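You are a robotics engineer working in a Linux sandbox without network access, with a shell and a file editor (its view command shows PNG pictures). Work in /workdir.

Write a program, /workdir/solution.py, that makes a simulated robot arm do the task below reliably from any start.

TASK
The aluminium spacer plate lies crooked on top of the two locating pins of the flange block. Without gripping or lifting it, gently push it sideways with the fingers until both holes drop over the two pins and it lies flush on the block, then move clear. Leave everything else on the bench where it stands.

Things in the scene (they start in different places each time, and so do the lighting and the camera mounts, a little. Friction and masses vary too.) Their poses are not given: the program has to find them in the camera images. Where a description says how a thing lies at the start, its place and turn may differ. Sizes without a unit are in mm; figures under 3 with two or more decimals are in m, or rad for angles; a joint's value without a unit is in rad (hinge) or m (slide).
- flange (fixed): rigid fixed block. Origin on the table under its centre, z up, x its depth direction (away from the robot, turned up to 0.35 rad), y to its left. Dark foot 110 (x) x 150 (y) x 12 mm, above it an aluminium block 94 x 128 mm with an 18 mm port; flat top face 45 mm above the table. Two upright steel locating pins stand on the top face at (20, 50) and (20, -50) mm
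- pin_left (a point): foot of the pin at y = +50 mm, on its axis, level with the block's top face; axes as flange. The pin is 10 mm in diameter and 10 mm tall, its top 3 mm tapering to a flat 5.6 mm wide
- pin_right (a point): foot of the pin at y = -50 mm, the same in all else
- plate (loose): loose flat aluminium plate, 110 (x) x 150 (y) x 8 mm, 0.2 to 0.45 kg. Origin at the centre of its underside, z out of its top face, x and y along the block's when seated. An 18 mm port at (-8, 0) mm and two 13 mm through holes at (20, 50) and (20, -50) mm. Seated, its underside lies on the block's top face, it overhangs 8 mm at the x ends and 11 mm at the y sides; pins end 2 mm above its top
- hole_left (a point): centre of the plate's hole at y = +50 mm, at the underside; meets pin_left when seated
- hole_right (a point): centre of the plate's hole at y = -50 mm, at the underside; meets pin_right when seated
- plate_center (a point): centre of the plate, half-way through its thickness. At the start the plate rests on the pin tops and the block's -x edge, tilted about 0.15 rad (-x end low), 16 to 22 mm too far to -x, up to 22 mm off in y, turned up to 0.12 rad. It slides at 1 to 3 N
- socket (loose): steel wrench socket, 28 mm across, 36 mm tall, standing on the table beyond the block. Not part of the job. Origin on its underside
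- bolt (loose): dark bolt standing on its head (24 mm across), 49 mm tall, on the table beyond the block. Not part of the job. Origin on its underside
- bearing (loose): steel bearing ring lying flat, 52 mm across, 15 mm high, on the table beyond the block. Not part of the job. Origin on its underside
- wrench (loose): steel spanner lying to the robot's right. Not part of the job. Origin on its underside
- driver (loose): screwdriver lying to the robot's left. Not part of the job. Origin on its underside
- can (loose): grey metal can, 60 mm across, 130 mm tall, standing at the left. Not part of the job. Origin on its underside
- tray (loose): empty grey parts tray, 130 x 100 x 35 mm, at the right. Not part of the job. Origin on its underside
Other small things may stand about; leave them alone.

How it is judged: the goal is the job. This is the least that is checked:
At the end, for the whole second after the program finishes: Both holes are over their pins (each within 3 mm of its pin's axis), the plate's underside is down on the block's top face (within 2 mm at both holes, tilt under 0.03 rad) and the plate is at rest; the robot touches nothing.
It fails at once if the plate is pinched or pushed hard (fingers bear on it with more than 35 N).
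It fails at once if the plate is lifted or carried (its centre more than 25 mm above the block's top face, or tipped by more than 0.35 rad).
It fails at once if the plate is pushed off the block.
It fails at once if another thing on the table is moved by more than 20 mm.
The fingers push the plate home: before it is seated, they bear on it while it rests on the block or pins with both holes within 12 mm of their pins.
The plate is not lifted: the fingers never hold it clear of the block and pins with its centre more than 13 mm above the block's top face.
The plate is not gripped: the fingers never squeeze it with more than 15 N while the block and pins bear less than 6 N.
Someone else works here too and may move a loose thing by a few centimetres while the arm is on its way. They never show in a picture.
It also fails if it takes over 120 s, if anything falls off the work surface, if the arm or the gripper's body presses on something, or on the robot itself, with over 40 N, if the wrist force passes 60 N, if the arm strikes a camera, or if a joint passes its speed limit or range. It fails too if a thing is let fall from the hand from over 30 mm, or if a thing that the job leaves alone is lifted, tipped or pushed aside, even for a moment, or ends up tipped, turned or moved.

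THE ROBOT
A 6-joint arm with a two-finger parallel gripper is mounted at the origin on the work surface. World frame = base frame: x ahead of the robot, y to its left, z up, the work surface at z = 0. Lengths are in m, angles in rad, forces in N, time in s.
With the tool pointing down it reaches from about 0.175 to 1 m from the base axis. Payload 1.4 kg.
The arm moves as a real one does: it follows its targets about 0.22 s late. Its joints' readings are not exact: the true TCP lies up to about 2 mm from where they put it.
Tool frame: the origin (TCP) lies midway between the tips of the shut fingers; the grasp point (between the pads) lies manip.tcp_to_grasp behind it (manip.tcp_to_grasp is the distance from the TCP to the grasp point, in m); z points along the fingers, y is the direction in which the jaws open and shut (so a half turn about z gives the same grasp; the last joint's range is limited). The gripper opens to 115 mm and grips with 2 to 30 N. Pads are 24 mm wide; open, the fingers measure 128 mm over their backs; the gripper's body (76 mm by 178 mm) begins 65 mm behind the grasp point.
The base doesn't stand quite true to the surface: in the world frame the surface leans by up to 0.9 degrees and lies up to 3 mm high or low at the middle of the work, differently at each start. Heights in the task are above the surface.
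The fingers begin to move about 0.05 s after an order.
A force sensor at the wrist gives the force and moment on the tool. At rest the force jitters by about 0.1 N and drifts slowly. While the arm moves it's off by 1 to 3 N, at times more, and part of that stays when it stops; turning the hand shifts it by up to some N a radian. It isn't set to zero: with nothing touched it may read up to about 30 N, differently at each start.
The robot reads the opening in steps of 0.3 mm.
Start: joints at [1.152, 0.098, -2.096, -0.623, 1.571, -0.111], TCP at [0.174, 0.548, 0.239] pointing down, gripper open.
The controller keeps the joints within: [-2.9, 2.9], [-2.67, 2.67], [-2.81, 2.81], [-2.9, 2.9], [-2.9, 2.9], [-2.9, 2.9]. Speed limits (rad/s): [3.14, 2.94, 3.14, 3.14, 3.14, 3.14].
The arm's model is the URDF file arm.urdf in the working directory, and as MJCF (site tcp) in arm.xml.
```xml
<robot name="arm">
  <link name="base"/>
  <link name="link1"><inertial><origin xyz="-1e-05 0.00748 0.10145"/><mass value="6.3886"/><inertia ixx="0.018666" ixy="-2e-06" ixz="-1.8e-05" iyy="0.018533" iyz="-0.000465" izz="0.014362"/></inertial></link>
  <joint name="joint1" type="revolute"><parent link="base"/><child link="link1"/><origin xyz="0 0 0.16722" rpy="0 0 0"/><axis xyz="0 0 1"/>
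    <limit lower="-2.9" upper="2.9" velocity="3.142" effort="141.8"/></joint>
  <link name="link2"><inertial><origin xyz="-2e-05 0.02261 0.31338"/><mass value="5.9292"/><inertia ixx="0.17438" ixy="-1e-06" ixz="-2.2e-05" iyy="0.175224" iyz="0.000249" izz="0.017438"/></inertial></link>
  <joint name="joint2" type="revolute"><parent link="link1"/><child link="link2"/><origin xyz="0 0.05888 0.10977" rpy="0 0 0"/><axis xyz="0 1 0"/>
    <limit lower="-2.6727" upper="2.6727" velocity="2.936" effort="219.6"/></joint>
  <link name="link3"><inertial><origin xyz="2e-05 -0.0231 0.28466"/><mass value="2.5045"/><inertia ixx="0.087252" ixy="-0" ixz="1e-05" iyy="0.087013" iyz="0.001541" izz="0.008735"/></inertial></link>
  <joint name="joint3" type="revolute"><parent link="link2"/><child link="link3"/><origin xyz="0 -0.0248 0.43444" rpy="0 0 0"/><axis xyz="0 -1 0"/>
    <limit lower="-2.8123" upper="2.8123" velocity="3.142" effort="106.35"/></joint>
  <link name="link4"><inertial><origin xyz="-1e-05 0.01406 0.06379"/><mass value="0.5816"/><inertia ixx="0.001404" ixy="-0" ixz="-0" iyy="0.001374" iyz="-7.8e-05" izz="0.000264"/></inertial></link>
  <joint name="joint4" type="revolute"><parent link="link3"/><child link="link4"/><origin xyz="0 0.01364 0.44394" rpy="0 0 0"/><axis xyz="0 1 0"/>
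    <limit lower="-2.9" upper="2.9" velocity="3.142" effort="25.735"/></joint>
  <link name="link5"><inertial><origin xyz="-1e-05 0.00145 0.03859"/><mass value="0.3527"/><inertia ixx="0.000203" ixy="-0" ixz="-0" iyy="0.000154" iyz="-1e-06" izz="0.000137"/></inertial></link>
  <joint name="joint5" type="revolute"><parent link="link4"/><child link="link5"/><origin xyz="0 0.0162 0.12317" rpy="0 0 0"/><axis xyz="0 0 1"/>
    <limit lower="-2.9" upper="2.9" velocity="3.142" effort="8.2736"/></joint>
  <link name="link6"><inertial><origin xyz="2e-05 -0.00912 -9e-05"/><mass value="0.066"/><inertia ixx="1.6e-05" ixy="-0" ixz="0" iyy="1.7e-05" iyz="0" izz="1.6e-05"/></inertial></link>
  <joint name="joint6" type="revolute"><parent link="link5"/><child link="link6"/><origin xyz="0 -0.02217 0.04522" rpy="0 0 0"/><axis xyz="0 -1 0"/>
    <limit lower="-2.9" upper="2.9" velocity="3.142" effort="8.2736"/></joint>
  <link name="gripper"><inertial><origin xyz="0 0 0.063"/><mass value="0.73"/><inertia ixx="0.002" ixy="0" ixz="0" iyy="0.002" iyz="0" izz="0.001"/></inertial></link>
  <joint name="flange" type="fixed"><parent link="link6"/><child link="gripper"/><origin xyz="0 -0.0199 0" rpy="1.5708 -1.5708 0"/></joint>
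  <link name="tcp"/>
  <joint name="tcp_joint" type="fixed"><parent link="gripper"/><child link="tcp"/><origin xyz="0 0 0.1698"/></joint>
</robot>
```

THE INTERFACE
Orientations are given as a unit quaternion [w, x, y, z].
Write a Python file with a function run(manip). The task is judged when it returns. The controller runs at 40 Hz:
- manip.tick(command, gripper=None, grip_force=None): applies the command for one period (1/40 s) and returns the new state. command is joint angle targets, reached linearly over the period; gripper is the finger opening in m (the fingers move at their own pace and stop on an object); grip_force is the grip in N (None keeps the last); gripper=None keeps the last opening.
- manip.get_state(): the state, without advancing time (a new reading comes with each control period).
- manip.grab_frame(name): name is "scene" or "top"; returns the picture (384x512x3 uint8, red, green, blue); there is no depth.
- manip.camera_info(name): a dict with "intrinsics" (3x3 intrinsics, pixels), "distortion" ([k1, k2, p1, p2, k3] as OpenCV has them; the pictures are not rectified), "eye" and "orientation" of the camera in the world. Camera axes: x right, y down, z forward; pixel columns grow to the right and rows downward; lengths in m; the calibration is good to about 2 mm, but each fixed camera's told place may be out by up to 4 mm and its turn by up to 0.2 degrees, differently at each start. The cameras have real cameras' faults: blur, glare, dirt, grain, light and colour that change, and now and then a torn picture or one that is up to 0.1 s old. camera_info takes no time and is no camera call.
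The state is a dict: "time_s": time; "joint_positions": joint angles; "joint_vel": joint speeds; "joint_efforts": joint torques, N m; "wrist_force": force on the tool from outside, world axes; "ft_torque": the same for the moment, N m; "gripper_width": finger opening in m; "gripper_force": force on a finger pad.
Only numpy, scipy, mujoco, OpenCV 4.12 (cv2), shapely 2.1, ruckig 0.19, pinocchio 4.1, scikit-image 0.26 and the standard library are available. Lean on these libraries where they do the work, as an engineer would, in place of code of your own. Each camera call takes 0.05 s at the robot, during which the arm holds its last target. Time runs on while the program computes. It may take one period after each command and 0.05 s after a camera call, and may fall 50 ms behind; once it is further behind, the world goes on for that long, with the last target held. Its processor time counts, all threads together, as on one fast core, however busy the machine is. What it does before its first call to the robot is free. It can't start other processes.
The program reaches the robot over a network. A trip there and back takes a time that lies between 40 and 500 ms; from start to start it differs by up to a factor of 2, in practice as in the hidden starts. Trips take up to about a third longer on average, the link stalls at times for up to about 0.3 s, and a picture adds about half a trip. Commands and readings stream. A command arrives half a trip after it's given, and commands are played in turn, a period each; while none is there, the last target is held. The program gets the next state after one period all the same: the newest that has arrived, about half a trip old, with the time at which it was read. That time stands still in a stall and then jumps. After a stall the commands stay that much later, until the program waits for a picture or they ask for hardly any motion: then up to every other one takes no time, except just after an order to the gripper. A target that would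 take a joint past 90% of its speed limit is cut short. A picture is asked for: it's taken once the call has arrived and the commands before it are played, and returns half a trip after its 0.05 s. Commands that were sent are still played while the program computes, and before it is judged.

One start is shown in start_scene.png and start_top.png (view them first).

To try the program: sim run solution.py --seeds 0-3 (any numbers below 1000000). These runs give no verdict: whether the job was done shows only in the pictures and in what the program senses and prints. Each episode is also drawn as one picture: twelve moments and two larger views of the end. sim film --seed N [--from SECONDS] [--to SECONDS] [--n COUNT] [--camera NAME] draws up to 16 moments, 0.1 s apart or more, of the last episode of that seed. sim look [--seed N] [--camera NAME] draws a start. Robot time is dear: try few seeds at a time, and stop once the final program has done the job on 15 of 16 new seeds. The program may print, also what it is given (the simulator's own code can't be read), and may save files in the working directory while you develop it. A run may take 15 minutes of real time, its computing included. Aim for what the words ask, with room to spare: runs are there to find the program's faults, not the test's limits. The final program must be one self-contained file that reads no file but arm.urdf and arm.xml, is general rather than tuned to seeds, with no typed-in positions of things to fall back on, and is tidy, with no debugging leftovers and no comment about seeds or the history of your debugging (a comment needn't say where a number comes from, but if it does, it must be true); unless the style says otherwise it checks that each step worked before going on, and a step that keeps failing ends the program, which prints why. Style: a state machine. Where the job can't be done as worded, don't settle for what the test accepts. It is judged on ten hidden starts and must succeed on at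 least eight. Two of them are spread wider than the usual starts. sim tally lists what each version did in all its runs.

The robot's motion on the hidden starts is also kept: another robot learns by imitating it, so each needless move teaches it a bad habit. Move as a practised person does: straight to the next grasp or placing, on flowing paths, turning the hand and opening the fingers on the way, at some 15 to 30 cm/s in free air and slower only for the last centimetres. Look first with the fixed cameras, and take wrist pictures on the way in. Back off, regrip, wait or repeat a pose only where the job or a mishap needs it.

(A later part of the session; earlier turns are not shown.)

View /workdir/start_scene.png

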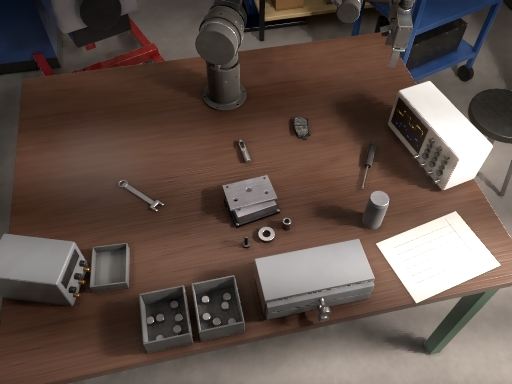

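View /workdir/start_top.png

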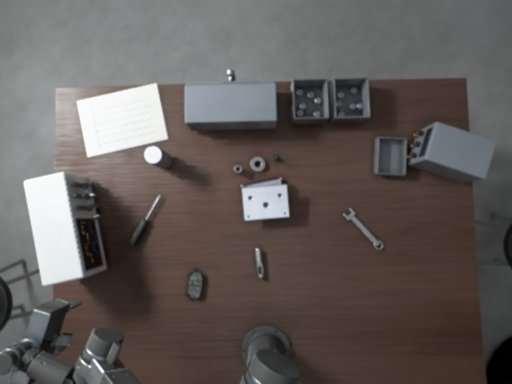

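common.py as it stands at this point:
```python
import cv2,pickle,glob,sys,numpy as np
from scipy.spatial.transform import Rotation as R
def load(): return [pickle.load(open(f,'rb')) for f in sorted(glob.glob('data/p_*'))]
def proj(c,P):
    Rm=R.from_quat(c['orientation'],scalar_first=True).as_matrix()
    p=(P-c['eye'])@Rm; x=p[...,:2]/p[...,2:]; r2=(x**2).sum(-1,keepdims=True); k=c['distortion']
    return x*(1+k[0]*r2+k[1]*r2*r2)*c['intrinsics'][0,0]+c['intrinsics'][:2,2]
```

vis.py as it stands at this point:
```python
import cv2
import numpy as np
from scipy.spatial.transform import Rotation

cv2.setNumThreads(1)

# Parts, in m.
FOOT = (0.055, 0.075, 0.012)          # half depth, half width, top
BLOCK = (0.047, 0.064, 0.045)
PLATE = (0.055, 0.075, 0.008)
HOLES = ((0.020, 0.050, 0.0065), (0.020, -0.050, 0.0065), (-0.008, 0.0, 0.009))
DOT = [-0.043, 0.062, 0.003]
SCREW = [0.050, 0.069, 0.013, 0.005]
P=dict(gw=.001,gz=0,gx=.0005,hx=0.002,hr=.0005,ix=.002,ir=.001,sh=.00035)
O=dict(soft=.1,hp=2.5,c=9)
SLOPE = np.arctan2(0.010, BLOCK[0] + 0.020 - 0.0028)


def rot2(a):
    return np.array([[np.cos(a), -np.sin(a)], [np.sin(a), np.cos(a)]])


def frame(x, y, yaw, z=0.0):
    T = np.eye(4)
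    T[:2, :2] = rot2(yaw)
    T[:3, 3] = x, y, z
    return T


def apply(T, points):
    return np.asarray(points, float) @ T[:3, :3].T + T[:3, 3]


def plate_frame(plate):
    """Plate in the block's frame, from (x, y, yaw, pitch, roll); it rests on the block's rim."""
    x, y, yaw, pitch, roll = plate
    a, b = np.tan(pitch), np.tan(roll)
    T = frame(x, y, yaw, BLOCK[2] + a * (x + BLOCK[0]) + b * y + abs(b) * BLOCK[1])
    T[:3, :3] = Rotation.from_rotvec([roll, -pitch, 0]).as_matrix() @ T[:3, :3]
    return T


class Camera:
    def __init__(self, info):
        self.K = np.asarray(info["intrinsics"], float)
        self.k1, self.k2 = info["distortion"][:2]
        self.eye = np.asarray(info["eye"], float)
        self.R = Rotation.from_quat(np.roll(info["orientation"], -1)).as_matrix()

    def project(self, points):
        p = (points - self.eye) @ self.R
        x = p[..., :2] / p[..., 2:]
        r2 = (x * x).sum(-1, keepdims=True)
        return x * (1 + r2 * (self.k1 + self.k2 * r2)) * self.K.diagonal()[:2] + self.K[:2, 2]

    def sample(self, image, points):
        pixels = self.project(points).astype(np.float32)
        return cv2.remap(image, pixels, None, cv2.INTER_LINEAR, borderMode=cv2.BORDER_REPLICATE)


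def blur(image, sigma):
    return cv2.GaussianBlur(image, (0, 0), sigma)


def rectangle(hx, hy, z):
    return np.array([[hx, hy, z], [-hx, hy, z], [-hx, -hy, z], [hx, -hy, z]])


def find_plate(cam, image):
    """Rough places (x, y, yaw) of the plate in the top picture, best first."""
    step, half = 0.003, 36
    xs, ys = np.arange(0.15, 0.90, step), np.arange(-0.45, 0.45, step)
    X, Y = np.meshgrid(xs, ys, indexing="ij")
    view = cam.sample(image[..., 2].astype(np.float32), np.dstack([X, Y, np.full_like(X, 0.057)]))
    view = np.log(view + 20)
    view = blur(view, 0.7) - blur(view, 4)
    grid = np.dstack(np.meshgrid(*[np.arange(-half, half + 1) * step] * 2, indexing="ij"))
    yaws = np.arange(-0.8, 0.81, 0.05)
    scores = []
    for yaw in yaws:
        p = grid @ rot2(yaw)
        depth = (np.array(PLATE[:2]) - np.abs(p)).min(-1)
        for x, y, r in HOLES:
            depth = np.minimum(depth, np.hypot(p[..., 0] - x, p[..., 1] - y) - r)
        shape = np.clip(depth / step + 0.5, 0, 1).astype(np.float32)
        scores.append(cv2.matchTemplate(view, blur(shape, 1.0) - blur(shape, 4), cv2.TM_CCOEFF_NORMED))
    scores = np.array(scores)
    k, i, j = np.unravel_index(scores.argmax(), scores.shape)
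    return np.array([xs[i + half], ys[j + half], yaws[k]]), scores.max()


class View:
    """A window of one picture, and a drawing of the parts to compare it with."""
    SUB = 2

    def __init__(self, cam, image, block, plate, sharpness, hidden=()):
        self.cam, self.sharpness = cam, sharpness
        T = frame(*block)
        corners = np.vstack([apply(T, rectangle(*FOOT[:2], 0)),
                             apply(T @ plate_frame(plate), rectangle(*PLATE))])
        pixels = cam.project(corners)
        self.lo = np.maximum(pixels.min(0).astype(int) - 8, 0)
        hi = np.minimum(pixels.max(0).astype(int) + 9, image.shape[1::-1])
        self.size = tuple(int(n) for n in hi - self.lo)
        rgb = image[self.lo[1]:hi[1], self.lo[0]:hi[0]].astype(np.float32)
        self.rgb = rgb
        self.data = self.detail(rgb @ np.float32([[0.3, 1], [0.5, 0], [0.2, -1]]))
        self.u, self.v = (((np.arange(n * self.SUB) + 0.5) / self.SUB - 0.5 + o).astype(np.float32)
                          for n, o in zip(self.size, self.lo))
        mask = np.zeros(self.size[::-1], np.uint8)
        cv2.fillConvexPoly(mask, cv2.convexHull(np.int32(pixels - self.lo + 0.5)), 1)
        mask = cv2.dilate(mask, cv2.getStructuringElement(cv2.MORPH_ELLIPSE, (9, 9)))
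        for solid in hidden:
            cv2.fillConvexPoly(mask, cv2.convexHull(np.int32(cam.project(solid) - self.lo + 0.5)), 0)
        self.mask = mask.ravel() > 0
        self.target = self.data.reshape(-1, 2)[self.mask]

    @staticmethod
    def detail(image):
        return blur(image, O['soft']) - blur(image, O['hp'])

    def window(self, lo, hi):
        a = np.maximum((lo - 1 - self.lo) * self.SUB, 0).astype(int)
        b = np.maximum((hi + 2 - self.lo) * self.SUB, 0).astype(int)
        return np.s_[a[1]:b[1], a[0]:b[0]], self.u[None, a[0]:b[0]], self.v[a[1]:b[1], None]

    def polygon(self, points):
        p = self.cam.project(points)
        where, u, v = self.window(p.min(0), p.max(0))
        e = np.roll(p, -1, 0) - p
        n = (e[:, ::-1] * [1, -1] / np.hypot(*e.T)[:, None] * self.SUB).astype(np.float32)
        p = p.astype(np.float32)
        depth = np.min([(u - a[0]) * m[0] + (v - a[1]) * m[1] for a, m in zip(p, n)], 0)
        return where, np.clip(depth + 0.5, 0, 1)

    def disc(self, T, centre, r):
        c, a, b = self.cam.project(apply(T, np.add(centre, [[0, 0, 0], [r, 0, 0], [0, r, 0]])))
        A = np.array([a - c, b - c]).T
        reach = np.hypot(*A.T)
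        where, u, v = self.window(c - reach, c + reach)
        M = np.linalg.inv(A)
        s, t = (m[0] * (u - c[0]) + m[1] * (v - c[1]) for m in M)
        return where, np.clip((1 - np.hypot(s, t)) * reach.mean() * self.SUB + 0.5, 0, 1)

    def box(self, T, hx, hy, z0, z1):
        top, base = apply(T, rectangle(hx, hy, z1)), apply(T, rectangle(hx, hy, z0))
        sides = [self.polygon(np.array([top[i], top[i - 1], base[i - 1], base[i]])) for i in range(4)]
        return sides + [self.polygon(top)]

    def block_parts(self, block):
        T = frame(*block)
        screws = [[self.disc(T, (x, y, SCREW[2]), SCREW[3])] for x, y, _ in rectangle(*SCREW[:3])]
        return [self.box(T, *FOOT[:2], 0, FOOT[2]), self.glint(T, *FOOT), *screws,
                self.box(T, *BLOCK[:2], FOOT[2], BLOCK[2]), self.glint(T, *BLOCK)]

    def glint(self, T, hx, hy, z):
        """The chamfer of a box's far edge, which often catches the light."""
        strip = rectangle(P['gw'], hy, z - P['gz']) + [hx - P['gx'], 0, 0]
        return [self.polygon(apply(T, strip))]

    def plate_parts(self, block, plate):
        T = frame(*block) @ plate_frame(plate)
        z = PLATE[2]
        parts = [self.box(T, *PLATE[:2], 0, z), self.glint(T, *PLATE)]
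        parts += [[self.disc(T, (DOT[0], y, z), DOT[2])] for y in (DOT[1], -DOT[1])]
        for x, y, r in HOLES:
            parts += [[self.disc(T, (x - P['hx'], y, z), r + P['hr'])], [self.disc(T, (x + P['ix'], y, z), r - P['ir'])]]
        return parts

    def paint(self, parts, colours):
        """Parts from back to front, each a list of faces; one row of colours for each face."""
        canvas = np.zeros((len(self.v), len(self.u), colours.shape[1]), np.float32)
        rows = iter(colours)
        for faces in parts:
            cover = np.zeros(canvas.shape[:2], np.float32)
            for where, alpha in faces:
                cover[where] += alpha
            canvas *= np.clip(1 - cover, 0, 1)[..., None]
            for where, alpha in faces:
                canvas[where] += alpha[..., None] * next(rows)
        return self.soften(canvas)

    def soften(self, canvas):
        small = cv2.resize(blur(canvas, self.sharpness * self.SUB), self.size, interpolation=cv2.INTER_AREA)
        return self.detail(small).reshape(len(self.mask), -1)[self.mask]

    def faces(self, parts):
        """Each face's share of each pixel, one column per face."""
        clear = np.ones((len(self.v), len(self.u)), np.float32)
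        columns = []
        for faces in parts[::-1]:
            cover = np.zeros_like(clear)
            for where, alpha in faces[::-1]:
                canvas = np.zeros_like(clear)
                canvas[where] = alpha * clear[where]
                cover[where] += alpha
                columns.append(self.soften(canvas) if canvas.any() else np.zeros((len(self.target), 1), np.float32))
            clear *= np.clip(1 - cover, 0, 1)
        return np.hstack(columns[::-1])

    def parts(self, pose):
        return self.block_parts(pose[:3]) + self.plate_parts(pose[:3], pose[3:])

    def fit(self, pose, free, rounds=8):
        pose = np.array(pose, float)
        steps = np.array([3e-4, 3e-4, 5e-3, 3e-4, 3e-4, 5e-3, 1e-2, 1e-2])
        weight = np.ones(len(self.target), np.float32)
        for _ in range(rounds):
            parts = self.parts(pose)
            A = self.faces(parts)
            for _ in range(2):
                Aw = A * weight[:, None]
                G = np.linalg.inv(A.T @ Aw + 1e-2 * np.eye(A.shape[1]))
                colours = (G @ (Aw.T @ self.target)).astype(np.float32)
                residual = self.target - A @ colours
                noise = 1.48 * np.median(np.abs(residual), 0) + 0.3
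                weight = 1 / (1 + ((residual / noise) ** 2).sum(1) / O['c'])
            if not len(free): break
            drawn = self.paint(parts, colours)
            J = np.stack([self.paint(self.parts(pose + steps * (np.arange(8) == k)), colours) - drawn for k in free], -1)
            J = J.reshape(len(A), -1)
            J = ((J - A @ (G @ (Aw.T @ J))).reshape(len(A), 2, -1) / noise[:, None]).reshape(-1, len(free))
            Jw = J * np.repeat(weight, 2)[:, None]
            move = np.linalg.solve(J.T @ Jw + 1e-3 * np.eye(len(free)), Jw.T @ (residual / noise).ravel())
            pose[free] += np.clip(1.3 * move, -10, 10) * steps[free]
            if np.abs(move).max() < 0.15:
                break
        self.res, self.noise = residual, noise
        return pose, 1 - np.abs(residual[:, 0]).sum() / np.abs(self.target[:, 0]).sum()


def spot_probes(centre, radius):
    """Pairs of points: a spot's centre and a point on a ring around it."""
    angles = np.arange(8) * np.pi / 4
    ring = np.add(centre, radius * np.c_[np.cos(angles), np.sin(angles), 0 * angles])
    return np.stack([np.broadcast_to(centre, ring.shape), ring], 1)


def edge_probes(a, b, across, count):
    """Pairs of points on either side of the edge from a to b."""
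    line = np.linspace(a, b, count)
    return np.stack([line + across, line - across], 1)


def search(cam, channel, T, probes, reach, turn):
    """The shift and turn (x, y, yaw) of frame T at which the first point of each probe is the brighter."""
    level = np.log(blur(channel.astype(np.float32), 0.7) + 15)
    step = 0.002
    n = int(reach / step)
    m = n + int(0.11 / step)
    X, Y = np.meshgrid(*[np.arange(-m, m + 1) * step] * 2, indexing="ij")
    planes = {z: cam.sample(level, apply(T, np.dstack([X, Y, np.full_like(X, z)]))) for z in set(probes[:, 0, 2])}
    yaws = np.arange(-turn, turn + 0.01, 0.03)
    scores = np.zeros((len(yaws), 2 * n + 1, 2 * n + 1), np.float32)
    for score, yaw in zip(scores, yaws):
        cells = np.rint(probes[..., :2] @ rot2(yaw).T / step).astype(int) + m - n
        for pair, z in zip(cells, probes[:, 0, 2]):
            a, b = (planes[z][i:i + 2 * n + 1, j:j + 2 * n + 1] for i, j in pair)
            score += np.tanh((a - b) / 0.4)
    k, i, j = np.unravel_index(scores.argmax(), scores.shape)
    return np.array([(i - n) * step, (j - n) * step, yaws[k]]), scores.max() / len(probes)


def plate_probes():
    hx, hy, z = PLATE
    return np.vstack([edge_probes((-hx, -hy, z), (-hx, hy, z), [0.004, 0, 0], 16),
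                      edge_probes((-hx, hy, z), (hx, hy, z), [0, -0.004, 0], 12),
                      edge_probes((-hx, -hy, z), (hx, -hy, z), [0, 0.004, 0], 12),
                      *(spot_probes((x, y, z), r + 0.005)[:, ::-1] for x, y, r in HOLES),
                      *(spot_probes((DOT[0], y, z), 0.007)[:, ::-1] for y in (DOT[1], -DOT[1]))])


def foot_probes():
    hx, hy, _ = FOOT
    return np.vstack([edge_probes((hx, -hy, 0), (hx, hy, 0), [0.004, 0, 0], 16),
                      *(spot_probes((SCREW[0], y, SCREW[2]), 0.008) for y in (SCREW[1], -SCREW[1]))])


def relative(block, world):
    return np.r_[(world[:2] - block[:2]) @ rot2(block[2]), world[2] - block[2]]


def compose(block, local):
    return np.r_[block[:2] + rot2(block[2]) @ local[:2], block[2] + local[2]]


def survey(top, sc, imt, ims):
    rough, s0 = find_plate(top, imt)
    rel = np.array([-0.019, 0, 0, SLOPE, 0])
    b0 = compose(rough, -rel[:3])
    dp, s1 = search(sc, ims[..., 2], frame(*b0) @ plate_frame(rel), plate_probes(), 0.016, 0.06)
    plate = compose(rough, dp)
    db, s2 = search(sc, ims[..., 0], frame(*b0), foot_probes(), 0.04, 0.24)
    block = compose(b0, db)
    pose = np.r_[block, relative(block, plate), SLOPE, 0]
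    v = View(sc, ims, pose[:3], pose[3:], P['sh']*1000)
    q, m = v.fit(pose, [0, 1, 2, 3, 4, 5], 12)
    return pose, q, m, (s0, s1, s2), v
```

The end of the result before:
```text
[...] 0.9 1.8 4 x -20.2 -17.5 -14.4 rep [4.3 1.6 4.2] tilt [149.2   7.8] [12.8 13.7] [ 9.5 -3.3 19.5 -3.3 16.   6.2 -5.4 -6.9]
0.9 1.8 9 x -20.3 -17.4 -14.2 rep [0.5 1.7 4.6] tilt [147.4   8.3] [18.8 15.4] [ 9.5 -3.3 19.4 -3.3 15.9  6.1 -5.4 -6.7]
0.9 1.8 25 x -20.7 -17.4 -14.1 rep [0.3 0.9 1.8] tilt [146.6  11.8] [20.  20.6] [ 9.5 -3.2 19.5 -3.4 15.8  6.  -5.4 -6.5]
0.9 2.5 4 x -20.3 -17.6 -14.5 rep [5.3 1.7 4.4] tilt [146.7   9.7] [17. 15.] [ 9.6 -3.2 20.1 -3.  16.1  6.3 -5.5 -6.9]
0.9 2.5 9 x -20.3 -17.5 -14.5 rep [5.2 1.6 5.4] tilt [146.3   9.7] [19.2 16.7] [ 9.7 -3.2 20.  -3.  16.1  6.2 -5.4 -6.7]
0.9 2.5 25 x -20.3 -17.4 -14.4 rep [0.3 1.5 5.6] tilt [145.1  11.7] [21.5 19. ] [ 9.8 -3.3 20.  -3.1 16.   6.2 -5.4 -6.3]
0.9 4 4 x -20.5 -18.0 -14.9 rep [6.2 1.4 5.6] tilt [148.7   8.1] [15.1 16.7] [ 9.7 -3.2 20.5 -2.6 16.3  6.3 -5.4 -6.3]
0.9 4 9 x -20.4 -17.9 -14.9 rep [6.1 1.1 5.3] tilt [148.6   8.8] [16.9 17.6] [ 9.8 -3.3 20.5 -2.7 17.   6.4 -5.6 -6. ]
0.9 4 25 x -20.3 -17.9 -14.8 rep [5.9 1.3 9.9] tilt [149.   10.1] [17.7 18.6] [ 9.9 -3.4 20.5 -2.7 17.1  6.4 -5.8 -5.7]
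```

```bash
cd /workdir; cat > solution.py <<'E'
"""Push the spacer plate sideways until its holes drop over the locating pins.

The top camera finds the plate; the scene camera measures it against the block by fitting a
drawing of both to the picture. Two spread fingers then push on one edge at a time: on a side
edge if the plate lies far off to that side, then on the near edge. The first stroke on the near
edge stops short of the pins, and the last is measured from there, with the fingers touching, so
that the errors of the cameras' mounts and of the arm cancel.

A planar pose is (x, y, yaw). The plate's pose is (x, y, yaw, pitch, roll) in the block's frame,
all zero when seated. The hand points down; its pose is (x, y, z, heading of tool x) in the world.
"""
from collections import deque
from enum import Enum, auto
from typing import NamedTuple

import cv2
import mujoco
import numpy as np
from scipy.spatial.transform import Rotation

cv2.setNumThreads(1)

# The parts (m, rad). Boxes are (half depth, half width, height of the top).
FOOT = (0.055, 0.075, 0.012)
BLOCK = (0.047, 0.064, 0.045)
PLATE = (0.055, 0.075, 0.008)
HOLES = ((0.020, 0.050, 0.0065), (0.020, -0.050, 0.0065), (-0.008, 0.0, 0.009))  # x, y, radius
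DOT = (-0.043, 0.062, 0.003)           # the plate's two small holes: x, +-y, radius
SCREW = (0.050, 0.069, 0.013, 0.005)   # the foot's four screws: +-x, +-y, z, radius
PIN_HEIGHT, PIN_FLAT = 0.010, 0.0028
PITCH_ON_PINS = np.arctan2(PIN_HEIGHT, BLOCK[0] + HOLES[0][0] - PIN_FLAT)
ROLL_ON_ONE_PIN = np.arctan2(PIN_HEIGHT, BLOCK[1] + HOLES[0][1] - PIN_FLAT)
USUAL_START = np.array([-0.019, 0.0, 0.0, PITCH_ON_PINS, 0.0])

# Pushing.
FINGER_HALF_WIDTH, FINGER_THICKNESS = 0.012, 0.0065
PUSH_HEIGHT = 0.036      # fingertips, a little below the plate's lowest edge
HOVER_HEIGHT = 0.082     # fingertips, clear of the plate
CLEAR_HEIGHT = 0.150
STANDOFF = 0.013         # gap between fingers and edge on the way down
SHORT_X = -0.0085        # where a stroke ends as long as the edge has not been touched
CATCH_X = -0.0045        # the plate should be in line from here on
HOME_X = -0.0005
STEER = 0.35             # sideways travel per forward travel that the fingers' friction carries
TURN_RATE = 6.0          # rad per m of travel by which a side push turns the plate
FORCE_LIMIT = 8.0
MAX_STROKES = 10
MAX_PICTURES = 4
TIME_LIMIT = 100.0

# Motion (s, m/s, rad/s).
PERIOD = 0.025
SMOOTHING = 0.35
SETTLING = 0.25
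FAST, NEAR, CLOSING, PUSHING, SEATING = 0.28, 0.15, 0.05, 0.025, 0.012
TURNING = 1.8


class Failure(Exception):
    """A step that cannot be made to work; the message says why."""


# ---------------------------------------------------------------- geometry

def rot2(angle):
    return np.array([[np.cos(angle), -np.sin(angle)], [np.sin(angle), np.cos(angle)]])


def compose(base, local):
    return np.r_[base[:2] + rot2(base[2]) @ local[:2], base[2] + local[2]]


def relative(base, pose):
    return np.r_[(pose[:2] - base[:2]) @ rot2(base[2]), pose[2] - base[2]]


def frame(x, y, yaw, z=0.0):
    T = np.eye(4)
    T[:2, :2] = rot2(yaw)
    T[:3, 3] = x, y, z
    return T


def plate_frame(plate):
    """The plate's frame in the block's, its underside resting on the rim of the block's top."""
    x, y, yaw, pitch, roll = plate
    a, b = np.tan(pitch), np.tan(roll)
    T = frame(x, y, yaw, BLOCK[2] + a * (x + BLOCK[0]) + b * y + abs(b) * BLOCK[1])
    T[:3, :3] = Rotation.from_rotvec([roll, -pitch, 0]).as_matrix() @ T[:3, :3]
    return T


def apply(T, points):
    return np.asarray(points, float) @ T[:3, :3].T + T[:3, 3]


def rectangle(hx, hy, z):
    return np.array([[hx, hy, z], [-hx, hy, z], [-hx, -hy, z], [hx, -hy, z]])


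def hole_errors(plate):
    """Distances of the two holes from their pins."""
    pins = np.array(HOLES)[:2, :2]
    return np.hypot(*(plate[:2] + pins @ rot2(plate[2]).T - pins).T)


def hand_solids(hand, opening):
    """Corners of boxes that enclose the fingers, the hand's body, its bracket and the wrist."""
    T = frame(hand[0], hand[1], hand[3], hand[2])
    finger_y = (opening + FINGER_THICKNESS) / 2
    boxes = [(0, finger_y, 0.015, 0.008, 0.005, 0.08), (0, -finger_y, 0.015, 0.008, 0.005, 0.08),
             (0, 0, 0.042, 0.093, 0.072, 0.17), (-0.07, 0, 0.04, 0.045, 0.075, 0.16),
             (0, 0, 0.05, 0.05, 0.17, 0.35)]
    return [apply(T, np.vstack([rectangle(hx, hy, z0), rectangle(hx, hy, z1)]) + [x, y, 0])
            for x, y, hx, hy, z0, z1 in boxes]


# ---------------------------------------------------------------- vision

def blur(image, sigma):
    return cv2.GaussianBlur(image, (0, 0), sigma)


class Camera:
    def __init__(self, info):
        self.K = np.asarray(info["intrinsics"], float)
        self.k1, self.k2 = info["distortion"][:2]
        self.eye = np.asarray(info["eye"], float)
        self.R = Rotation.from_quat(np.roll(info["orientation"], -1)).as_matrix()

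    def project(self, points):
        p = (points - self.eye) @ self.R
        x = p[..., :2] / p[..., 2:]
        r2 = (x * x).sum(-1, keepdims=True)
        return x * (1 + r2 * (self.k1 + self.k2 * r2)) * self.K.diagonal()[:2] + self.K[:2, 2]

    def rectify(self, image, T, xs, ys, z):
        """The picture on a grid in the plane at height z of frame T."""
        X, Y = np.meshgrid(xs, ys, indexing="ij")
        pixels = self.project(apply(T, np.dstack([X, Y, np.full_like(X, z)]))).astype(np.float32)
        return cv2.remap(image, pixels, None, cv2.INTER_LINEAR, borderMode=cv2.BORDER_REPLICATE)


def find_plate(camera, image):
    """The plate's rough planar pose anywhere before the robot in the top picture, and a score."""
    step, half = 0.003, 36
    xs, ys = np.arange(0.15, 0.90, step), np.arange(-0.48, 0.48, step)
    height = plate_frame(USUAL_START)[2, 3] + PLATE[2]
    view = np.log(camera.rectify(image[..., 2].astype(np.float32), np.eye(4), xs, ys, height) + 20)
    view = blur(view, 0.7) - blur(view, 4)
    grid = np.dstack(np.meshgrid(*[np.arange(-half, half + 1) * step] * 2, indexing="ij"))
    yaws = np.arange(-0.8, 0.81, 0.05)
    scores = []
    for yaw in yaws:
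        p = grid @ rot2(yaw)
        depth = (PLATE[:2] - np.abs(p)).min(-1)
        for x, y, r in HOLES:
            depth = np.minimum(depth, np.hypot(p[..., 0] - x, p[..., 1] - y) - r)
        shape = np.clip(depth / step + 0.5, 0, 1).astype(np.float32)
        template = blur(shape, 1.0) - blur(shape, 4)
        scores.append(cv2.matchTemplate(view, template, cv2.TM_CCOEFF_NORMED))
    scores = np.array(scores)
    k, i, j = np.unravel_index(scores.argmax(), scores.shape)
    return np.array([xs[i + half], ys[j + half], yaws[k]]), scores.max()


def spot_probes(centre, radius):
    """Pairs of points: a spot's centre, and a point on a ring around it."""
    angles = np.arange(8) * np.pi / 4
    ring = np.add(centre, radius * np.c_[np.cos(angles), np.sin(angles), np.zeros(8)])
    return np.stack([np.broadcast_to(centre, ring.shape), ring], 1)


def edge_probes(a, b, across, count):
    """Pairs of points on either side of the edge from a to b."""
    line = np.linspace(a, b, count)
    return np.stack([line + across, line - across], 1)


def plate_probes():
    hx, hy, z = PLATE
    dark_spots = HOLES + ((DOT[0], DOT[1], DOT[2]), (DOT[0], -DOT[1], DOT[2]))
    return np.vstack([edge_probes((-hx, -hy, z), (-hx, hy, z), [0.004, 0, 0], 16),
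                      edge_probes((-hx, hy, z), (hx, hy, z), [0, -0.004, 0], 12),
                      edge_probes((-hx, -hy, z), (hx, -hy, z), [0, 0.004, 0], 12),
                      *(spot_probes((x, y, z), r + 0.0045)[:, ::-1] for x, y, r in dark_spots)])


def foot_probes():
    hx, hy, _ = FOOT
    return np.vstack([edge_probes((hx, -hy, 0), (hx, hy, 0), [0.004, 0, 0], 16),
                      *(spot_probes((SCREW[0], y, SCREW[2]), 0.008) for y in (SCREW[1], -SCREW[1]))])


def search(camera, channel, T, probes, reach, turn):
    """The planar move of frame T that best makes each probe's first point the brighter one."""
    level = np.log(blur(channel.astype(np.float32), 0.7) + 15)
    step = 0.002
    n = int(reach / step)
    margin = int(0.11 / step)
    axis = np.arange(-n - margin, n + margin + 1) * step
    heights = probes[:, 0, 2]
    planes = {z: camera.rectify(level, T, axis, axis, z) for z in set(heights)}
    yaws = np.arange(-turn, turn + 0.01, 0.03)
    size = 2 * n + 1
    scores = np.zeros((len(yaws), size, size), np.float32)
    for score, yaw in zip(scores, yaws):
        cells = np.rint(probes[..., :2] @ rot2(yaw).T / step).astype(int) + margin
        for pair, z in zip(cells, heights):
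            bright, dark = (planes[z][i:i + size, j:j + size] for i, j in pair)
            score += np.tanh((bright - dark) / 0.4)
    k, i, j = np.unravel_index(scores.argmax(), scores.shape)
    return np.array([(i - n) * step, (j - n) * step, yaws[k]])


class View:
    """A window of one picture, to which a drawing of block and plate is fitted.

    A pose here is the block's three numbers followed by the plate's five. The drawing is a list
    of parts from back to front, each a list of faces. The faces' colours are fitted with the
    pose, and only fine detail is compared, so that light and glare matter little.
    """
    SUB = 2  # samples per pixel, each way
    STEPS = np.array([3e-4, 3e-4, 5e-3, 3e-4, 3e-4, 5e-3, 1e-2, 1e-2])
    BLOCK_PLACE, PLATE_PLACE, PLATE_TILT = [0, 1, 2], [3, 4, 5], [6, 7]

    def __init__(self, camera, image, pose, softness=0.35, hidden=()):
        self.camera, self.softness = camera, softness
        T = frame(*pose[:3])
        outline = camera.project(np.vstack([apply(T, rectangle(*FOOT[:2], 0)),
                                            apply(T @ plate_frame(pose[3:]), rectangle(*PLATE))]))
        self.lo = np.maximum(outline.min(0).astype(int) - 8, 0)
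        hi = np.minimum(outline.max(0).astype(int) + 9, image.shape[1::-1])
        self.size = tuple(int(n) for n in hi - self.lo)
        self.u, self.v = (np.float32((np.arange(n * self.SUB) + 0.5) / self.SUB - 0.5 + start)
                          for n, start in zip(self.size, self.lo))
        mask = np.zeros(self.size[::-1], np.uint8)
        cv2.fillConvexPoly(mask, cv2.convexHull(np.int32(outline - self.lo + 0.5)), 1)
        mask = cv2.dilate(mask, cv2.getStructuringElement(cv2.MORPH_ELLIPSE, (9, 9)))
        for solid in hidden:
            corners = np.int32(camera.project(solid) - self.lo + 0.5)
            cv2.fillConvexPoly(mask, cv2.convexHull(corners), 0)
        self.mask = mask.ravel() > 0
        rgb = image[self.lo[1]:hi[1], self.lo[0]:hi[0]].astype(np.float32)
        brightness_and_redness = rgb @ np.float32([[0.3, 1], [0.5, 0], [0.2, -1]])
        self.target = self.detail(brightness_and_redness)

    def detail(self, image):
        return (blur(image, 0.6) - blur(image, 2.5)).reshape(len(self.mask), -1)[self.mask]

    def develop(self, canvas):
        """What the camera would make of a drawing."""
        soft = blur(canvas, self.softness * self.SUB)
        return self.detail(cv2.resize(soft, self.size, interpolation=cv2.INTER_AREA))

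    def patch(self, lo, hi):
        a = np.maximum((lo - 1 - self.lo) * self.SUB, 0).astype(int)
        b = np.maximum((hi + 2 - self.lo) * self.SUB, 0).astype(int)
        return np.s_[a[1]:b[1], a[0]:b[0]], self.u[None, a[0]:b[0]], self.v[a[1]:b[1], None]

    def polygon(self, points):
        """A convex face as (patch, coverage); it covers nothing when seen from behind."""
        p = np.float32(self.camera.project(points))
        where, u, v = self.patch(p.min(0), p.max(0))
        edges = np.roll(p, -1, 0) - p
        edges *= self.SUB / np.hypot(*edges.T)[:, None]
        depth = np.min([(u - a[0]) * e[1] - (v - a[1]) * e[0] for a, e in zip(p, edges)], 0)
        return where, np.clip(depth + 0.5, 0, 1)

    def disc(self, T, centre, r):
        c, a, b = self.camera.project(apply(T, np.add(centre, [[0, 0, 0], [r, 0, 0], [0, r, 0]])))
        axes = np.array([a - c, b - c]).T
        reach = np.hypot(*axes.T)
        where, u, v = self.patch(c - reach, c + reach)
        s, t = (row[0] * (u - c[0]) + row[1] * (v - c[1]) for row in np.linalg.inv(axes))
        return [(where, np.clip((1 - np.hypot(s, t)) * reach.mean() * self.SUB + 0.5, 0, 1))]

    def box(self, T, hx, hy, z1, z0):
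        """Two parts: a box, and the chamfer of its far edge, which often catches the light."""
        top, base = apply(T, rectangle(hx, hy, z1)), apply(T, rectangle(hx, hy, z0))
        sides = [np.array([top[i], top[i - 1], base[i - 1], base[i]]) for i in range(4)]
        chamfer = apply(T, rectangle(0.001, hy, z1) + [hx - 0.0005, 0, 0])
        return [[self.polygon(face) for face in sides + [top]], [self.polygon(chamfer)]]

    def drawing(self, pose):
        T = frame(*pose[:3])
        parts = self.box(T, *FOOT, 0)
        parts += [self.disc(T, centre, SCREW[3]) for centre in rectangle(*SCREW[:3])]
        parts += self.box(T, *BLOCK, FOOT[2])
        T, z = T @ plate_frame(pose[3:]), PLATE[2]
        parts += self.box(T, *PLATE, 0)
        parts += [self.disc(T, (DOT[0], y, z), DOT[2]) for y in (DOT[1], -DOT[1])]
        for x, y, r in HOLES:  # a lit rim behind a dark opening
            parts += [self.disc(T, (x - 0.002, y, z), r + 0.0005),
                      self.disc(T, (x + 0.002, y, z), r - 0.001)]
        return parts

    def paint(self, parts, colours):
        canvas = np.zeros((len(self.v), len(self.u), 2), np.float32)
        colours = iter(colours)
        for faces in parts:
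            for where, alpha in faces:
                canvas[where] += alpha[..., None] * (next(colours) - canvas[where])
        return self.develop(canvas)

    def shares(self, parts):
        """Each face's share in each pixel, a column per face."""
        clear = np.ones((len(self.v), len(self.u)), np.float32)
        columns = []
        for faces in parts[::-1]:
            for where, alpha in faces[::-1]:
                canvas = np.zeros_like(clear)
                canvas[where] = alpha * clear[where]
                clear[where] -= canvas[where]
                columns.append(self.develop(canvas))
        return np.hstack(columns[::-1])

    def fit(self, pose, free, rounds=8):
        """Robust Gauss-Newton on the free numbers. Returns the pose and the share explained."""
        pose = np.array(pose, float)
        weight = np.ones(len(self.target), np.float32)
        for _ in range(rounds):
            parts = self.drawing(pose)
            A = self.shares(parts)
            for _ in range(2):
                Aw = A.T * weight
                solver = np.linalg.inv(Aw @ A + 1e-2 * np.eye(len(Aw))).astype(np.float32) @ Aw
                colours = solver @ self.target
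                residual = self.target - A @ colours
                noise = 1.48 * np.median(np.abs(residual), 0) + 0.3
                weight = 1 / (1 + ((residual / noise) ** 2).sum(1) / 16)
            drawn = A @ colours
            J = np.hstack([self.paint(self.drawing(pose + step), colours) - drawn
                           for step in np.diag(self.STEPS)[free]])
            J = ((J - A @ (solver @ J)).reshape(len(A), -1, 2) / noise).transpose(1, 0, 2)
            Jw = (J * weight[:, None]).reshape(len(free), -1)
            normal = Jw @ J.reshape(len(free), -1).T + 1e-3 * np.eye(len(free))
            move = np.linalg.solve(normal, Jw @ (residual / noise).ravel())
            pose[free] += np.clip(1.3 * move, -10, 10) * self.STEPS[free]
            if np.abs(move).max() < 0.25:
                break
        return pose, 1 - np.abs(residual[:, 0]).sum() / np.abs(self.target[:, 0]).sum()


class Eyes:
    """Finds the block once and then follows the plate on it."""
    MIN_SCORE, MIN_MATCH = 0.4, 0.3
    TOP_TRUST = (0.7, 0.55)  # the top camera's weight in the block's world x and y

    def __init__(self, manip):
        self.manip = manip
        self.top, self.scene = (Camera(manip.camera_info(name)) for name in ("top", "scene"))
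        self.block = None  # as the scene camera has it

    def survey(self):
        """The block's planar pose in the world and the plate's pose on it, or None."""
        above, oblique = self.manip.grab_frame("top"), self.manip.grab_frame("scene")
        rough, score = find_plate(self.top, above)
        if score < self.MIN_SCORE:
            return None
        guess = compose(rough, -USUAL_START)
        plate = compose(rough, search(self.scene, oblique[..., 2],
                                      frame(*guess) @ plate_frame(USUAL_START),
                                      plate_probes(), 0.02, 0.06))
        block = compose(guess, search(self.scene, oblique[..., 0], frame(*guess),
                                      foot_probes(), 0.044, 0.27))
        pose = np.r_[block, relative(block, plate), USUAL_START[3:]]
        pose, match = View(self.scene, oblique, pose).fit(pose, View.BLOCK_PLACE + View.PLATE_PLACE, 12)
        from_top = np.r_[rough[:2] - rot2(pose[2]) @ pose[3:5], pose[2:]]
        from_top, _ = View(self.top, above, from_top, softness=0.9).fit(from_top, View.BLOCK_PLACE)
        apart = from_top[:3] - pose[:3]
        if match < self.MIN_MATCH or np.hypot(*apart[:2]) > 0.025 or abs(apart[2]) > 0.04:
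            return None
        self.block = pose[:3]
        return self.block + np.r_[apart[:2] * self.TOP_TRUST, 0], pose[3:]

    def follow(self, expected, hidden):
        """The plate's pose, looked for around the expected one, or None."""
        image = self.manip.grab_frame("scene")
        guess = np.r_[expected[:3], PITCH_ON_PINS, 0]
        guess[:3] = compose(guess, search(self.scene, image[..., 2],
                                          frame(*self.block) @ plate_frame(guess),
                                          plate_probes(), 0.044, 0.21))
        view = View(self.scene, image, np.r_[self.block, guess], hidden=hidden)
        fits = [view.fit(np.r_[self.block, guess], View.PLATE_PLACE)]
        if hole_errors(fits[0][0][3:]).min() < 0.012:
            fits += [view.fit(np.r_[self.block, 0, 0, 0, 0, roll], View.PLATE_PLACE, 4)
                     for roll in (0, ROLL_ON_ONE_PIN, -ROLL_ON_ONE_PIN)]
        pose, match = max(fits, key=lambda fit: fit[1])
        return pose[3:] if match > self.MIN_MATCH else None


# ---------------------------------------------------------------- arm

class Arm:
    def __init__(self, manip):
        self.manip = manip
        self.model = mujoco.MjModel.from_xml_path("arm.xml")
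        self.data = mujoco.MjData(self.model)
        self.state = manip.get_state()
        self.joints = np.array(self.state["joint_positions"])
        self.hand = self.forward(self.joints)  # as last commanded
        self.opening = self.state["gripper_width"]
        self.forces = deque([self.state["wrist_force"]], maxlen=int(1 / PERIOD))

    def tool(self, joints):
        self.data.qpos[:] = joints
        mujoco.mj_kinematics(self.model, self.data)
        site = self.data.site("tcp")
        return site.xpos.copy(), site.xmat.reshape(3, 3).copy()

    def forward(self, joints):
        position, R = self.tool(joints)
        return np.r_[position, np.arctan2(R[1, 0], R[0, 0])]

    def inverse(self, hand):
        goal = frame(0, 0, hand[3])[:3, :3] @ np.diag([1, -1, -1])
        joints, J = self.joints.copy(), np.zeros((6, 6))
        for _ in range(20):
            position, R = self.tool(joints)
            error = np.r_[hand[:3] - position, Rotation.from_matrix(goal @ R.T).as_rotvec()]
            if np.abs(error).max() < 1e-5:
                if (np.abs(joints) < self.model.jnt_range[:, 1] - 0.02).all():
                    return joints
                break
            mujoco.mj_comPos(self.model, self.data)
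            mujoco.mj_jacSite(self.model, self.data, J[:3], J[3:], self.model.site("tcp").id)
            joints += np.linalg.solve(J, error)
        raise Failure(f"the arm cannot reach {np.round(hand, 3)}")

    def command(self, hand, opening=None):
        """One control period. Returns how far the wrist force is from its recent level."""
        self.joints, self.hand = self.inverse(hand), hand
        self.state = self.manip.tick(self.joints, gripper=opening)
        self.forces.append(self.state["wrist_force"])
        recent = np.array(self.forces)
        return np.linalg.norm(np.median(recent[-3:], 0) - np.median(recent, 0))

    def move(self, legs, opening=None, guarded=False, settle=SETTLING):
        """Flow through legs of (hand pose, speed). False if a guarded move met resistance."""
        path = [self.hand]
        for goal, speed in legs:
            start = path[-1]
            seconds = max(np.linalg.norm(goal[:3] - start[:3]) / speed, abs(goal[3] - start[3]) / TURNING)
            path.extend(np.linspace(start, goal, int(np.ceil(seconds / PERIOD)) + 1)[1:])
        window = np.hanning(round(SMOOTHING / PERIOD) + 2)[1:-1]
        padded = np.pad(path, ((len(window) - 2, len(window) - 1 + round(settle / PERIOD)), (0, 0)), "edge")
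        smooth = np.array([np.convolve(column, window / window.sum(), "valid") for column in padded.T]).T
        order = None if opening == self.opening else opening
        self.opening = opening or self.opening
        for hand in smooth:
            if self.command(hand, order) > FORCE_LIMIT and guarded:
                return False
            order = None
        return True

    def measured(self):
        return self.forward(self.state["joint_positions"])


# ---------------------------------------------------------------- the job

class Edge(NamedTuple):
    """An edge of the plate, and how the hand pushes on it."""
    name: str
    push: tuple      # direction in the plate's frame
    heading: float   # of the hand, from the plate's x axis
    opening: float


NEAR_EDGE = Edge("near", (1, 0), 0.0, 0.100)
FAR_EDGE = Edge("far", (-1, 0), 0.0, 0.100)
LEFT_EDGE = Edge("left", (0, -1), np.pi / 2, 0.072)
RIGHT_EDGE = Edge("right", (0, 1), np.pi / 2, 0.072)


class State(Enum):
    SURVEY = auto()
    APPROACH = auto()
    CHECK = auto()
    PUSH = auto()
    RETREAT = auto()
    DONE = auto()


class Job:
    def __init__(self, manip):
        self.eyes, self.arm = Eyes(manip), Arm(manip)
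        self.block = self.plate = None
        self.edge = None       # the edge at which the fingers are down
        self.offsets = {}      # per edge: how much further in than reckoned the fingers meet it
        self.strokes = 0
        self.failure = None

    def run(self):
        steps = {State.SURVEY: self.survey, State.APPROACH: self.approach, State.CHECK: self.check,
                 State.PUSH: self.push, State.RETREAT: self.retreat}
        state = State.SURVEY
        while state is not State.DONE:
            try:
                state = steps[state]()
            except Failure as failure:
                self.failure = self.failure or f"{state.name}: {failure}"
                state = State.RETREAT if self.edge and state is not State.RETREAT else State.DONE
        print(f"Failed in {self.failure}" if self.failure else "The plate is seated and the hand is clear.")

    # States: each does its step and returns the next state.

    def survey(self):
        self.block, self.plate = self.look(self.eyes.survey, "the plate on its block")
        return State.APPROACH

    def approach(self):
        """Arc over the bench to just above the first edge to be pushed."""
        edge = self.choose_edge()
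        start, goal = self.arm.hand, self.hand_at(edge, self.plate, STANDOFF, HOVER_HEIGHT)
        s = np.linspace(0, 1, 13)[1:]
        arc = start + np.c_[s, s, s ** 3, s] * (goal - start)
        speeds = [FAST] * (len(s) - 1) + [NEAR]
        self.arm.move(zip(arc, speeds), edge.opening, settle=0)
        return State.CHECK

    def check(self):
        hidden = hand_solids(self.arm.hand, self.arm.opening)
        self.plate = self.look(lambda: self.eyes.follow(self.plate, hidden), "the plate")
        x, y, yaw, pitch, roll = self.plate
        print(f"{self.arm.state['time_s']:5.1f} s: plate at {1e3 * x:.1f}, {1e3 * y:.1f} mm, "
              f"yaw {yaw:.3f}, pitch {pitch:.3f}, roll {roll:.3f}")
        if pitch == roll == 0 and hole_errors(self.plate).max() < 0.005:
            return State.RETREAT
        if self.strokes >= MAX_STROKES or self.arm.state["time_s"] > TIME_LIMIT:
            raise Failure(f"the plate is not seated after {self.strokes} strokes")
        if self.edge:
            self.learn_offset()
        return State.PUSH

    def push(self):
        """One stroke; the fingers first go to the edge unless they are already at it."""
        edge = self.choose_edge()
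        goals = self.plan_stroke(edge)
        if edge is self.edge:
            legs, slide = [], self.slide()
        else:
            legs, slide = self.way_to(edge), 0.0
        speed = SEATING if edge is self.edge is NEAR_EDGE else PUSHING
        legs += [(self.hand_at(edge, goal, slide=slide), speed) for goal in goals]
        self.edge, self.plate = edge, goals[-1]
        self.strokes += 1
        print(f"pushing on the {edge.name} edge")
        if not self.arm.move(legs, edge.opening, guarded=True):
            print("met resistance; easing off")
            self.arm.move([(self.backed_off(self.arm.measured(), 0.002), NEAR)])
        return State.CHECK

    def retreat(self):
        away = self.backed_off(self.arm.hand, 0.008) if self.edge else self.arm.hand
        clear = self.backed_off(away, 0.02) if self.edge else away.copy()
        clear[2] = CLEAR_HEIGHT
        self.arm.move([(away, CLOSING), (clear, NEAR)])
        return State.DONE

    # Helpers.

    @staticmethod
    def look(attempt, what):
        for _ in range(MAX_PICTURES):
            found = attempt()
            if found is not None:
                return found
        raise Failure(f"cannot make out {what} in {MAX_PICTURES} tries")

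    def choose_edge(self):
        x, y, _, _, roll = self.plate
        carried = STEER * max(CATCH_X - x, 0) + 0.002
        if abs(y) > carried and roll == 0:
            return LEFT_EDGE if y > 0 else RIGHT_EDGE
        return FAR_EDGE if x > 0.003 else NEAR_EDGE

    def plan_stroke(self, edge):
        """The poses through which the stroke is to take the plate."""
        x, y, yaw = self.plate[:3]
        if edge in (LEFT_EDGE, RIGHT_EDGE):
            turn = np.clip(yaw, -TURN_RATE * abs(y), TURN_RATE * abs(y))
            places = [(x, 0, yaw - turn)]
        else:
            if edge is FAR_EDGE:
                end = CATCH_X / 3 if edge in self.offsets else x
            else:
                end = max(HOME_X, x + 0.0015) if edge in self.offsets else SHORT_X
            in_line = max(min(CATCH_X, end), x) if edge is NEAR_EDGE else x
            y -= np.clip(y, -STEER * (in_line - x), STEER * (in_line - x))
            places = [(in_line, y, 0), (end, y, 0)] if in_line > x else [(end, y, 0)]
        return [np.r_[place, PITCH_ON_PINS, 0] for place in places]

    def hand_at(self, edge, plate, gap=0.0, height=None, slide=0.0):
        """The hand with its fingers a gap from the middle of an edge, moved along it by slide."""
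        push = np.array(edge.push)
        reach = np.abs(push) @ PLATE[:2] + FINGER_HALF_WIDTH + gap - self.offsets.get(edge, 0.0)
        local = np.r_[slide * push[::-1] - reach * push, edge.heading]
        x, y, heading = compose(self.block, compose(plate, local))
        rise = (plate[0] - USUAL_START[0]) * np.tan(PITCH_ON_PINS)
        return np.array([x, y, height or PUSH_HEIGHT + rise, heading])

    def hand_from_edge(self):
        """Where the hand is, seen from its place at the present edge, in the plate's axes."""
        place = self.hand_at(self.edge, self.plate)
        shift = (self.arm.hand[:2] - place[:2]) @ rot2(self.block[2] + self.plate[2])
        return shift, self.arm.hand[3] - place[3]

    def slide(self):
        return self.hand_from_edge()[0] @ self.edge.push[::-1]

    def learn_offset(self):
        """After a stroke the leading finger is at the edge, or at least not past it."""
        shift, turn = self.hand_from_edge()
        lead = abs(turn) * (self.edge.opening + FINGER_THICKNESS) / 2
        self.offsets[self.edge] = self.offsets.get(self.edge, 0.0) + shift @ self.edge.push + lead

    def backed_off(self, hand, distance):
        back = -distance * rot2(self.block[2]) @ self.edge.push
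        return hand + np.r_[back, 0, 0]

    def way_to(self, edge):
        """Legs that take the fingers up, over the plate and down against an edge."""
        legs = []
        if self.edge:
            above = self.backed_off(self.arm.hand, 0.008)
            above[2] = HOVER_HEIGHT
            legs = [(self.backed_off(self.arm.hand, 0.004), CLOSING), (above, NEAR)]
        return legs + [(self.hand_at(edge, self.plate, STANDOFF, HOVER_HEIGHT), NEAR),
                       (self.hand_at(edge, self.plate, STANDOFF), NEAR),
                       (self.hand_at(edge, self.plate, 0.005), CLOSING),
                       (self.hand_at(edge, self.plate), PUSHING)]


def run(manip):
    Job(manip).run()
E
cat > hook.py <<'E'

# ---- development recorder
import pickle, time as _time
class _Rec:
    def __init__(s,m): s.m=m; s.log={'ticks':[],'frames':[],'looks':[],'info':{n:m.camera_info(n) for n in('scene','top')}}
    def __getattr__(s,k): return getattr(s.m,k)
    def tick(s,c,gripper=None,grip_force=None):
        st=s.m.tick(c,gripper=gripper); s.log['ticks'].append((np.array(c),st)); return st
    def grab_frame(s,n):
        f=s.m.grab_frame(n); s.log['frames'].append((n,f,len(s.log['ticks']),s.m.get_state())); return f
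def run(manip):
    r=_Rec(manip); j=Job(r); f0=j.eyes.follow
    def follow(e,h):
        t=_time.process_time(); p=f0(e,h); r.log['looks'].append((len(r.log['frames'])-1,e.copy(),h,p,_time.process_time()-t)); return p
    j.eyes.follow=follow
    try: j.run()
    finally:
        r.log.update(block=j.block,sblock=j.eyes.block); print({k.name:round(v*1e3,1) for k,v in j.offsets.items()},j.block)
        r.grab_frame('scene')
        n='data/r_%d.pkl'%(abs(r.log['info']['top']['eye'][0])*1e7); pickle.dump(r.log,open(n,'wb')); print(n)
E
cat > t5.py <<'E'
from common import *
from solution import *
import time
np.set_printoptions(precision=1,suppress=True,linewidth=190)
class M:
    def __init__(s,d,k): s.d=d;s.k=k
    def camera_info(s,n): return s.d['info'][n]
    def grab_frame(s,n): return s.d[n][s.k]
for d in load():
    m=M(d,0);e=Eyes(m);t=time.time();b,p=e.survey();t1=time.time();m.k=1;q=e.follow(p,[]);t2=time.time();m.k=2;q2=e.follow(p,[])
    print(b*1e3,p[:3]*1e3,(q-p)[:3]*1e3,(q2-p)[:3]*1e3,'%.2f %.2f'%(t1-t,t2-t1))
E
OPENBLAS_NUM_THREADS=1 python t5.py
```

```text
[ 573.7   45.6 -280.9] [ -17.3    9.6 -101.5] [-0.  -0.   0.1] [-0.  -0.   0.1] 0.24 0.03
[570.9  93.5 318.7] [-19.3  -3.5 -20.5] [ 0.  -0.  -0.2] [-0.  0.  0.] 0.26 0.03
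[ 571.5   44.2 -327. ] [-18.   19.4  49.9] [ 0.2 -0.   1.5] [ 0.  -0.1  0. ] 0.23 0.05
[485.7  -1.8  62.1] [-17.5  -3.4 -75.3] [-0.2  0.  -2.1] [-0.2  0.  -2.4] 0.28 0.05
[ 450.4  168.4 -178.9] [-18.7  16.   79.3] [ 0. -0. -0.] [ 0.  -0.  -0.1] 0.19 0.07
[511.9  60.  -76.3] [-15.2   6.2 -47.9] [-0.   0.  -0.2] [-0.   0.  -0.4] 0.20 0.03
[ 520.3   23.6 -140.2] [ -20.5   -5.3 -105.7] [-0.   0.1 -2.8] [ 0.1  0.1 -0.4] 0.25 0.06
[ 582.7  -29.4 -294.3] [-17.9  -6.5 -76.6] [ 0.  -0.  -0.2] [-0. -0.  0.] 0.22 0.09
[503.1  67.4 192.1] [-16.5  17.9 103. ] [-0.   0.1 -0. ] [-0.   0.1 -0.2] 0.28 0.03
[544.1 158.6 198.5] [-14.5  -5.8 -23.2] [-0.1 -0.   0.2] [-0.  -0.   0.2] 0.26 0.03
[ 509.7 -122.5 -246.4] [-17.3 -17.5  76.1] [-0.   0.   1.1] [-0.   0.   0.9] 0.24 0.07
[ 462.5   95.4 -329.2] [-18.8  18.9 -84. ] [-0.  0. -0.] [-0.   0.  -0.3] 0.29 0.03
[ 547.4  -23.3 -164.9] [ -19.    19.9 -101.8] [-0.1 -0.1 -0.1] [-0.1 -0.1 -0.5] 0.26 0.08
[ 460.3  123.  -233.3] [-17.7 -12.1 -86.1] [-0.   0.  -0.1] [ 0.  0. -0.] 0.20 0.08
[503.8  51.1 247. ] [-17.2   1.4  56.6] [ 0.1 -0.1  2.4] [0.1 0.1 0.1] 0.19 0.05
[ 519.3    0.2 -312.6] [-16.7 -15.5 -40. ] [ 0.   0.  -0.5] [ 0. -0.  0.] 0.28 0.10
```

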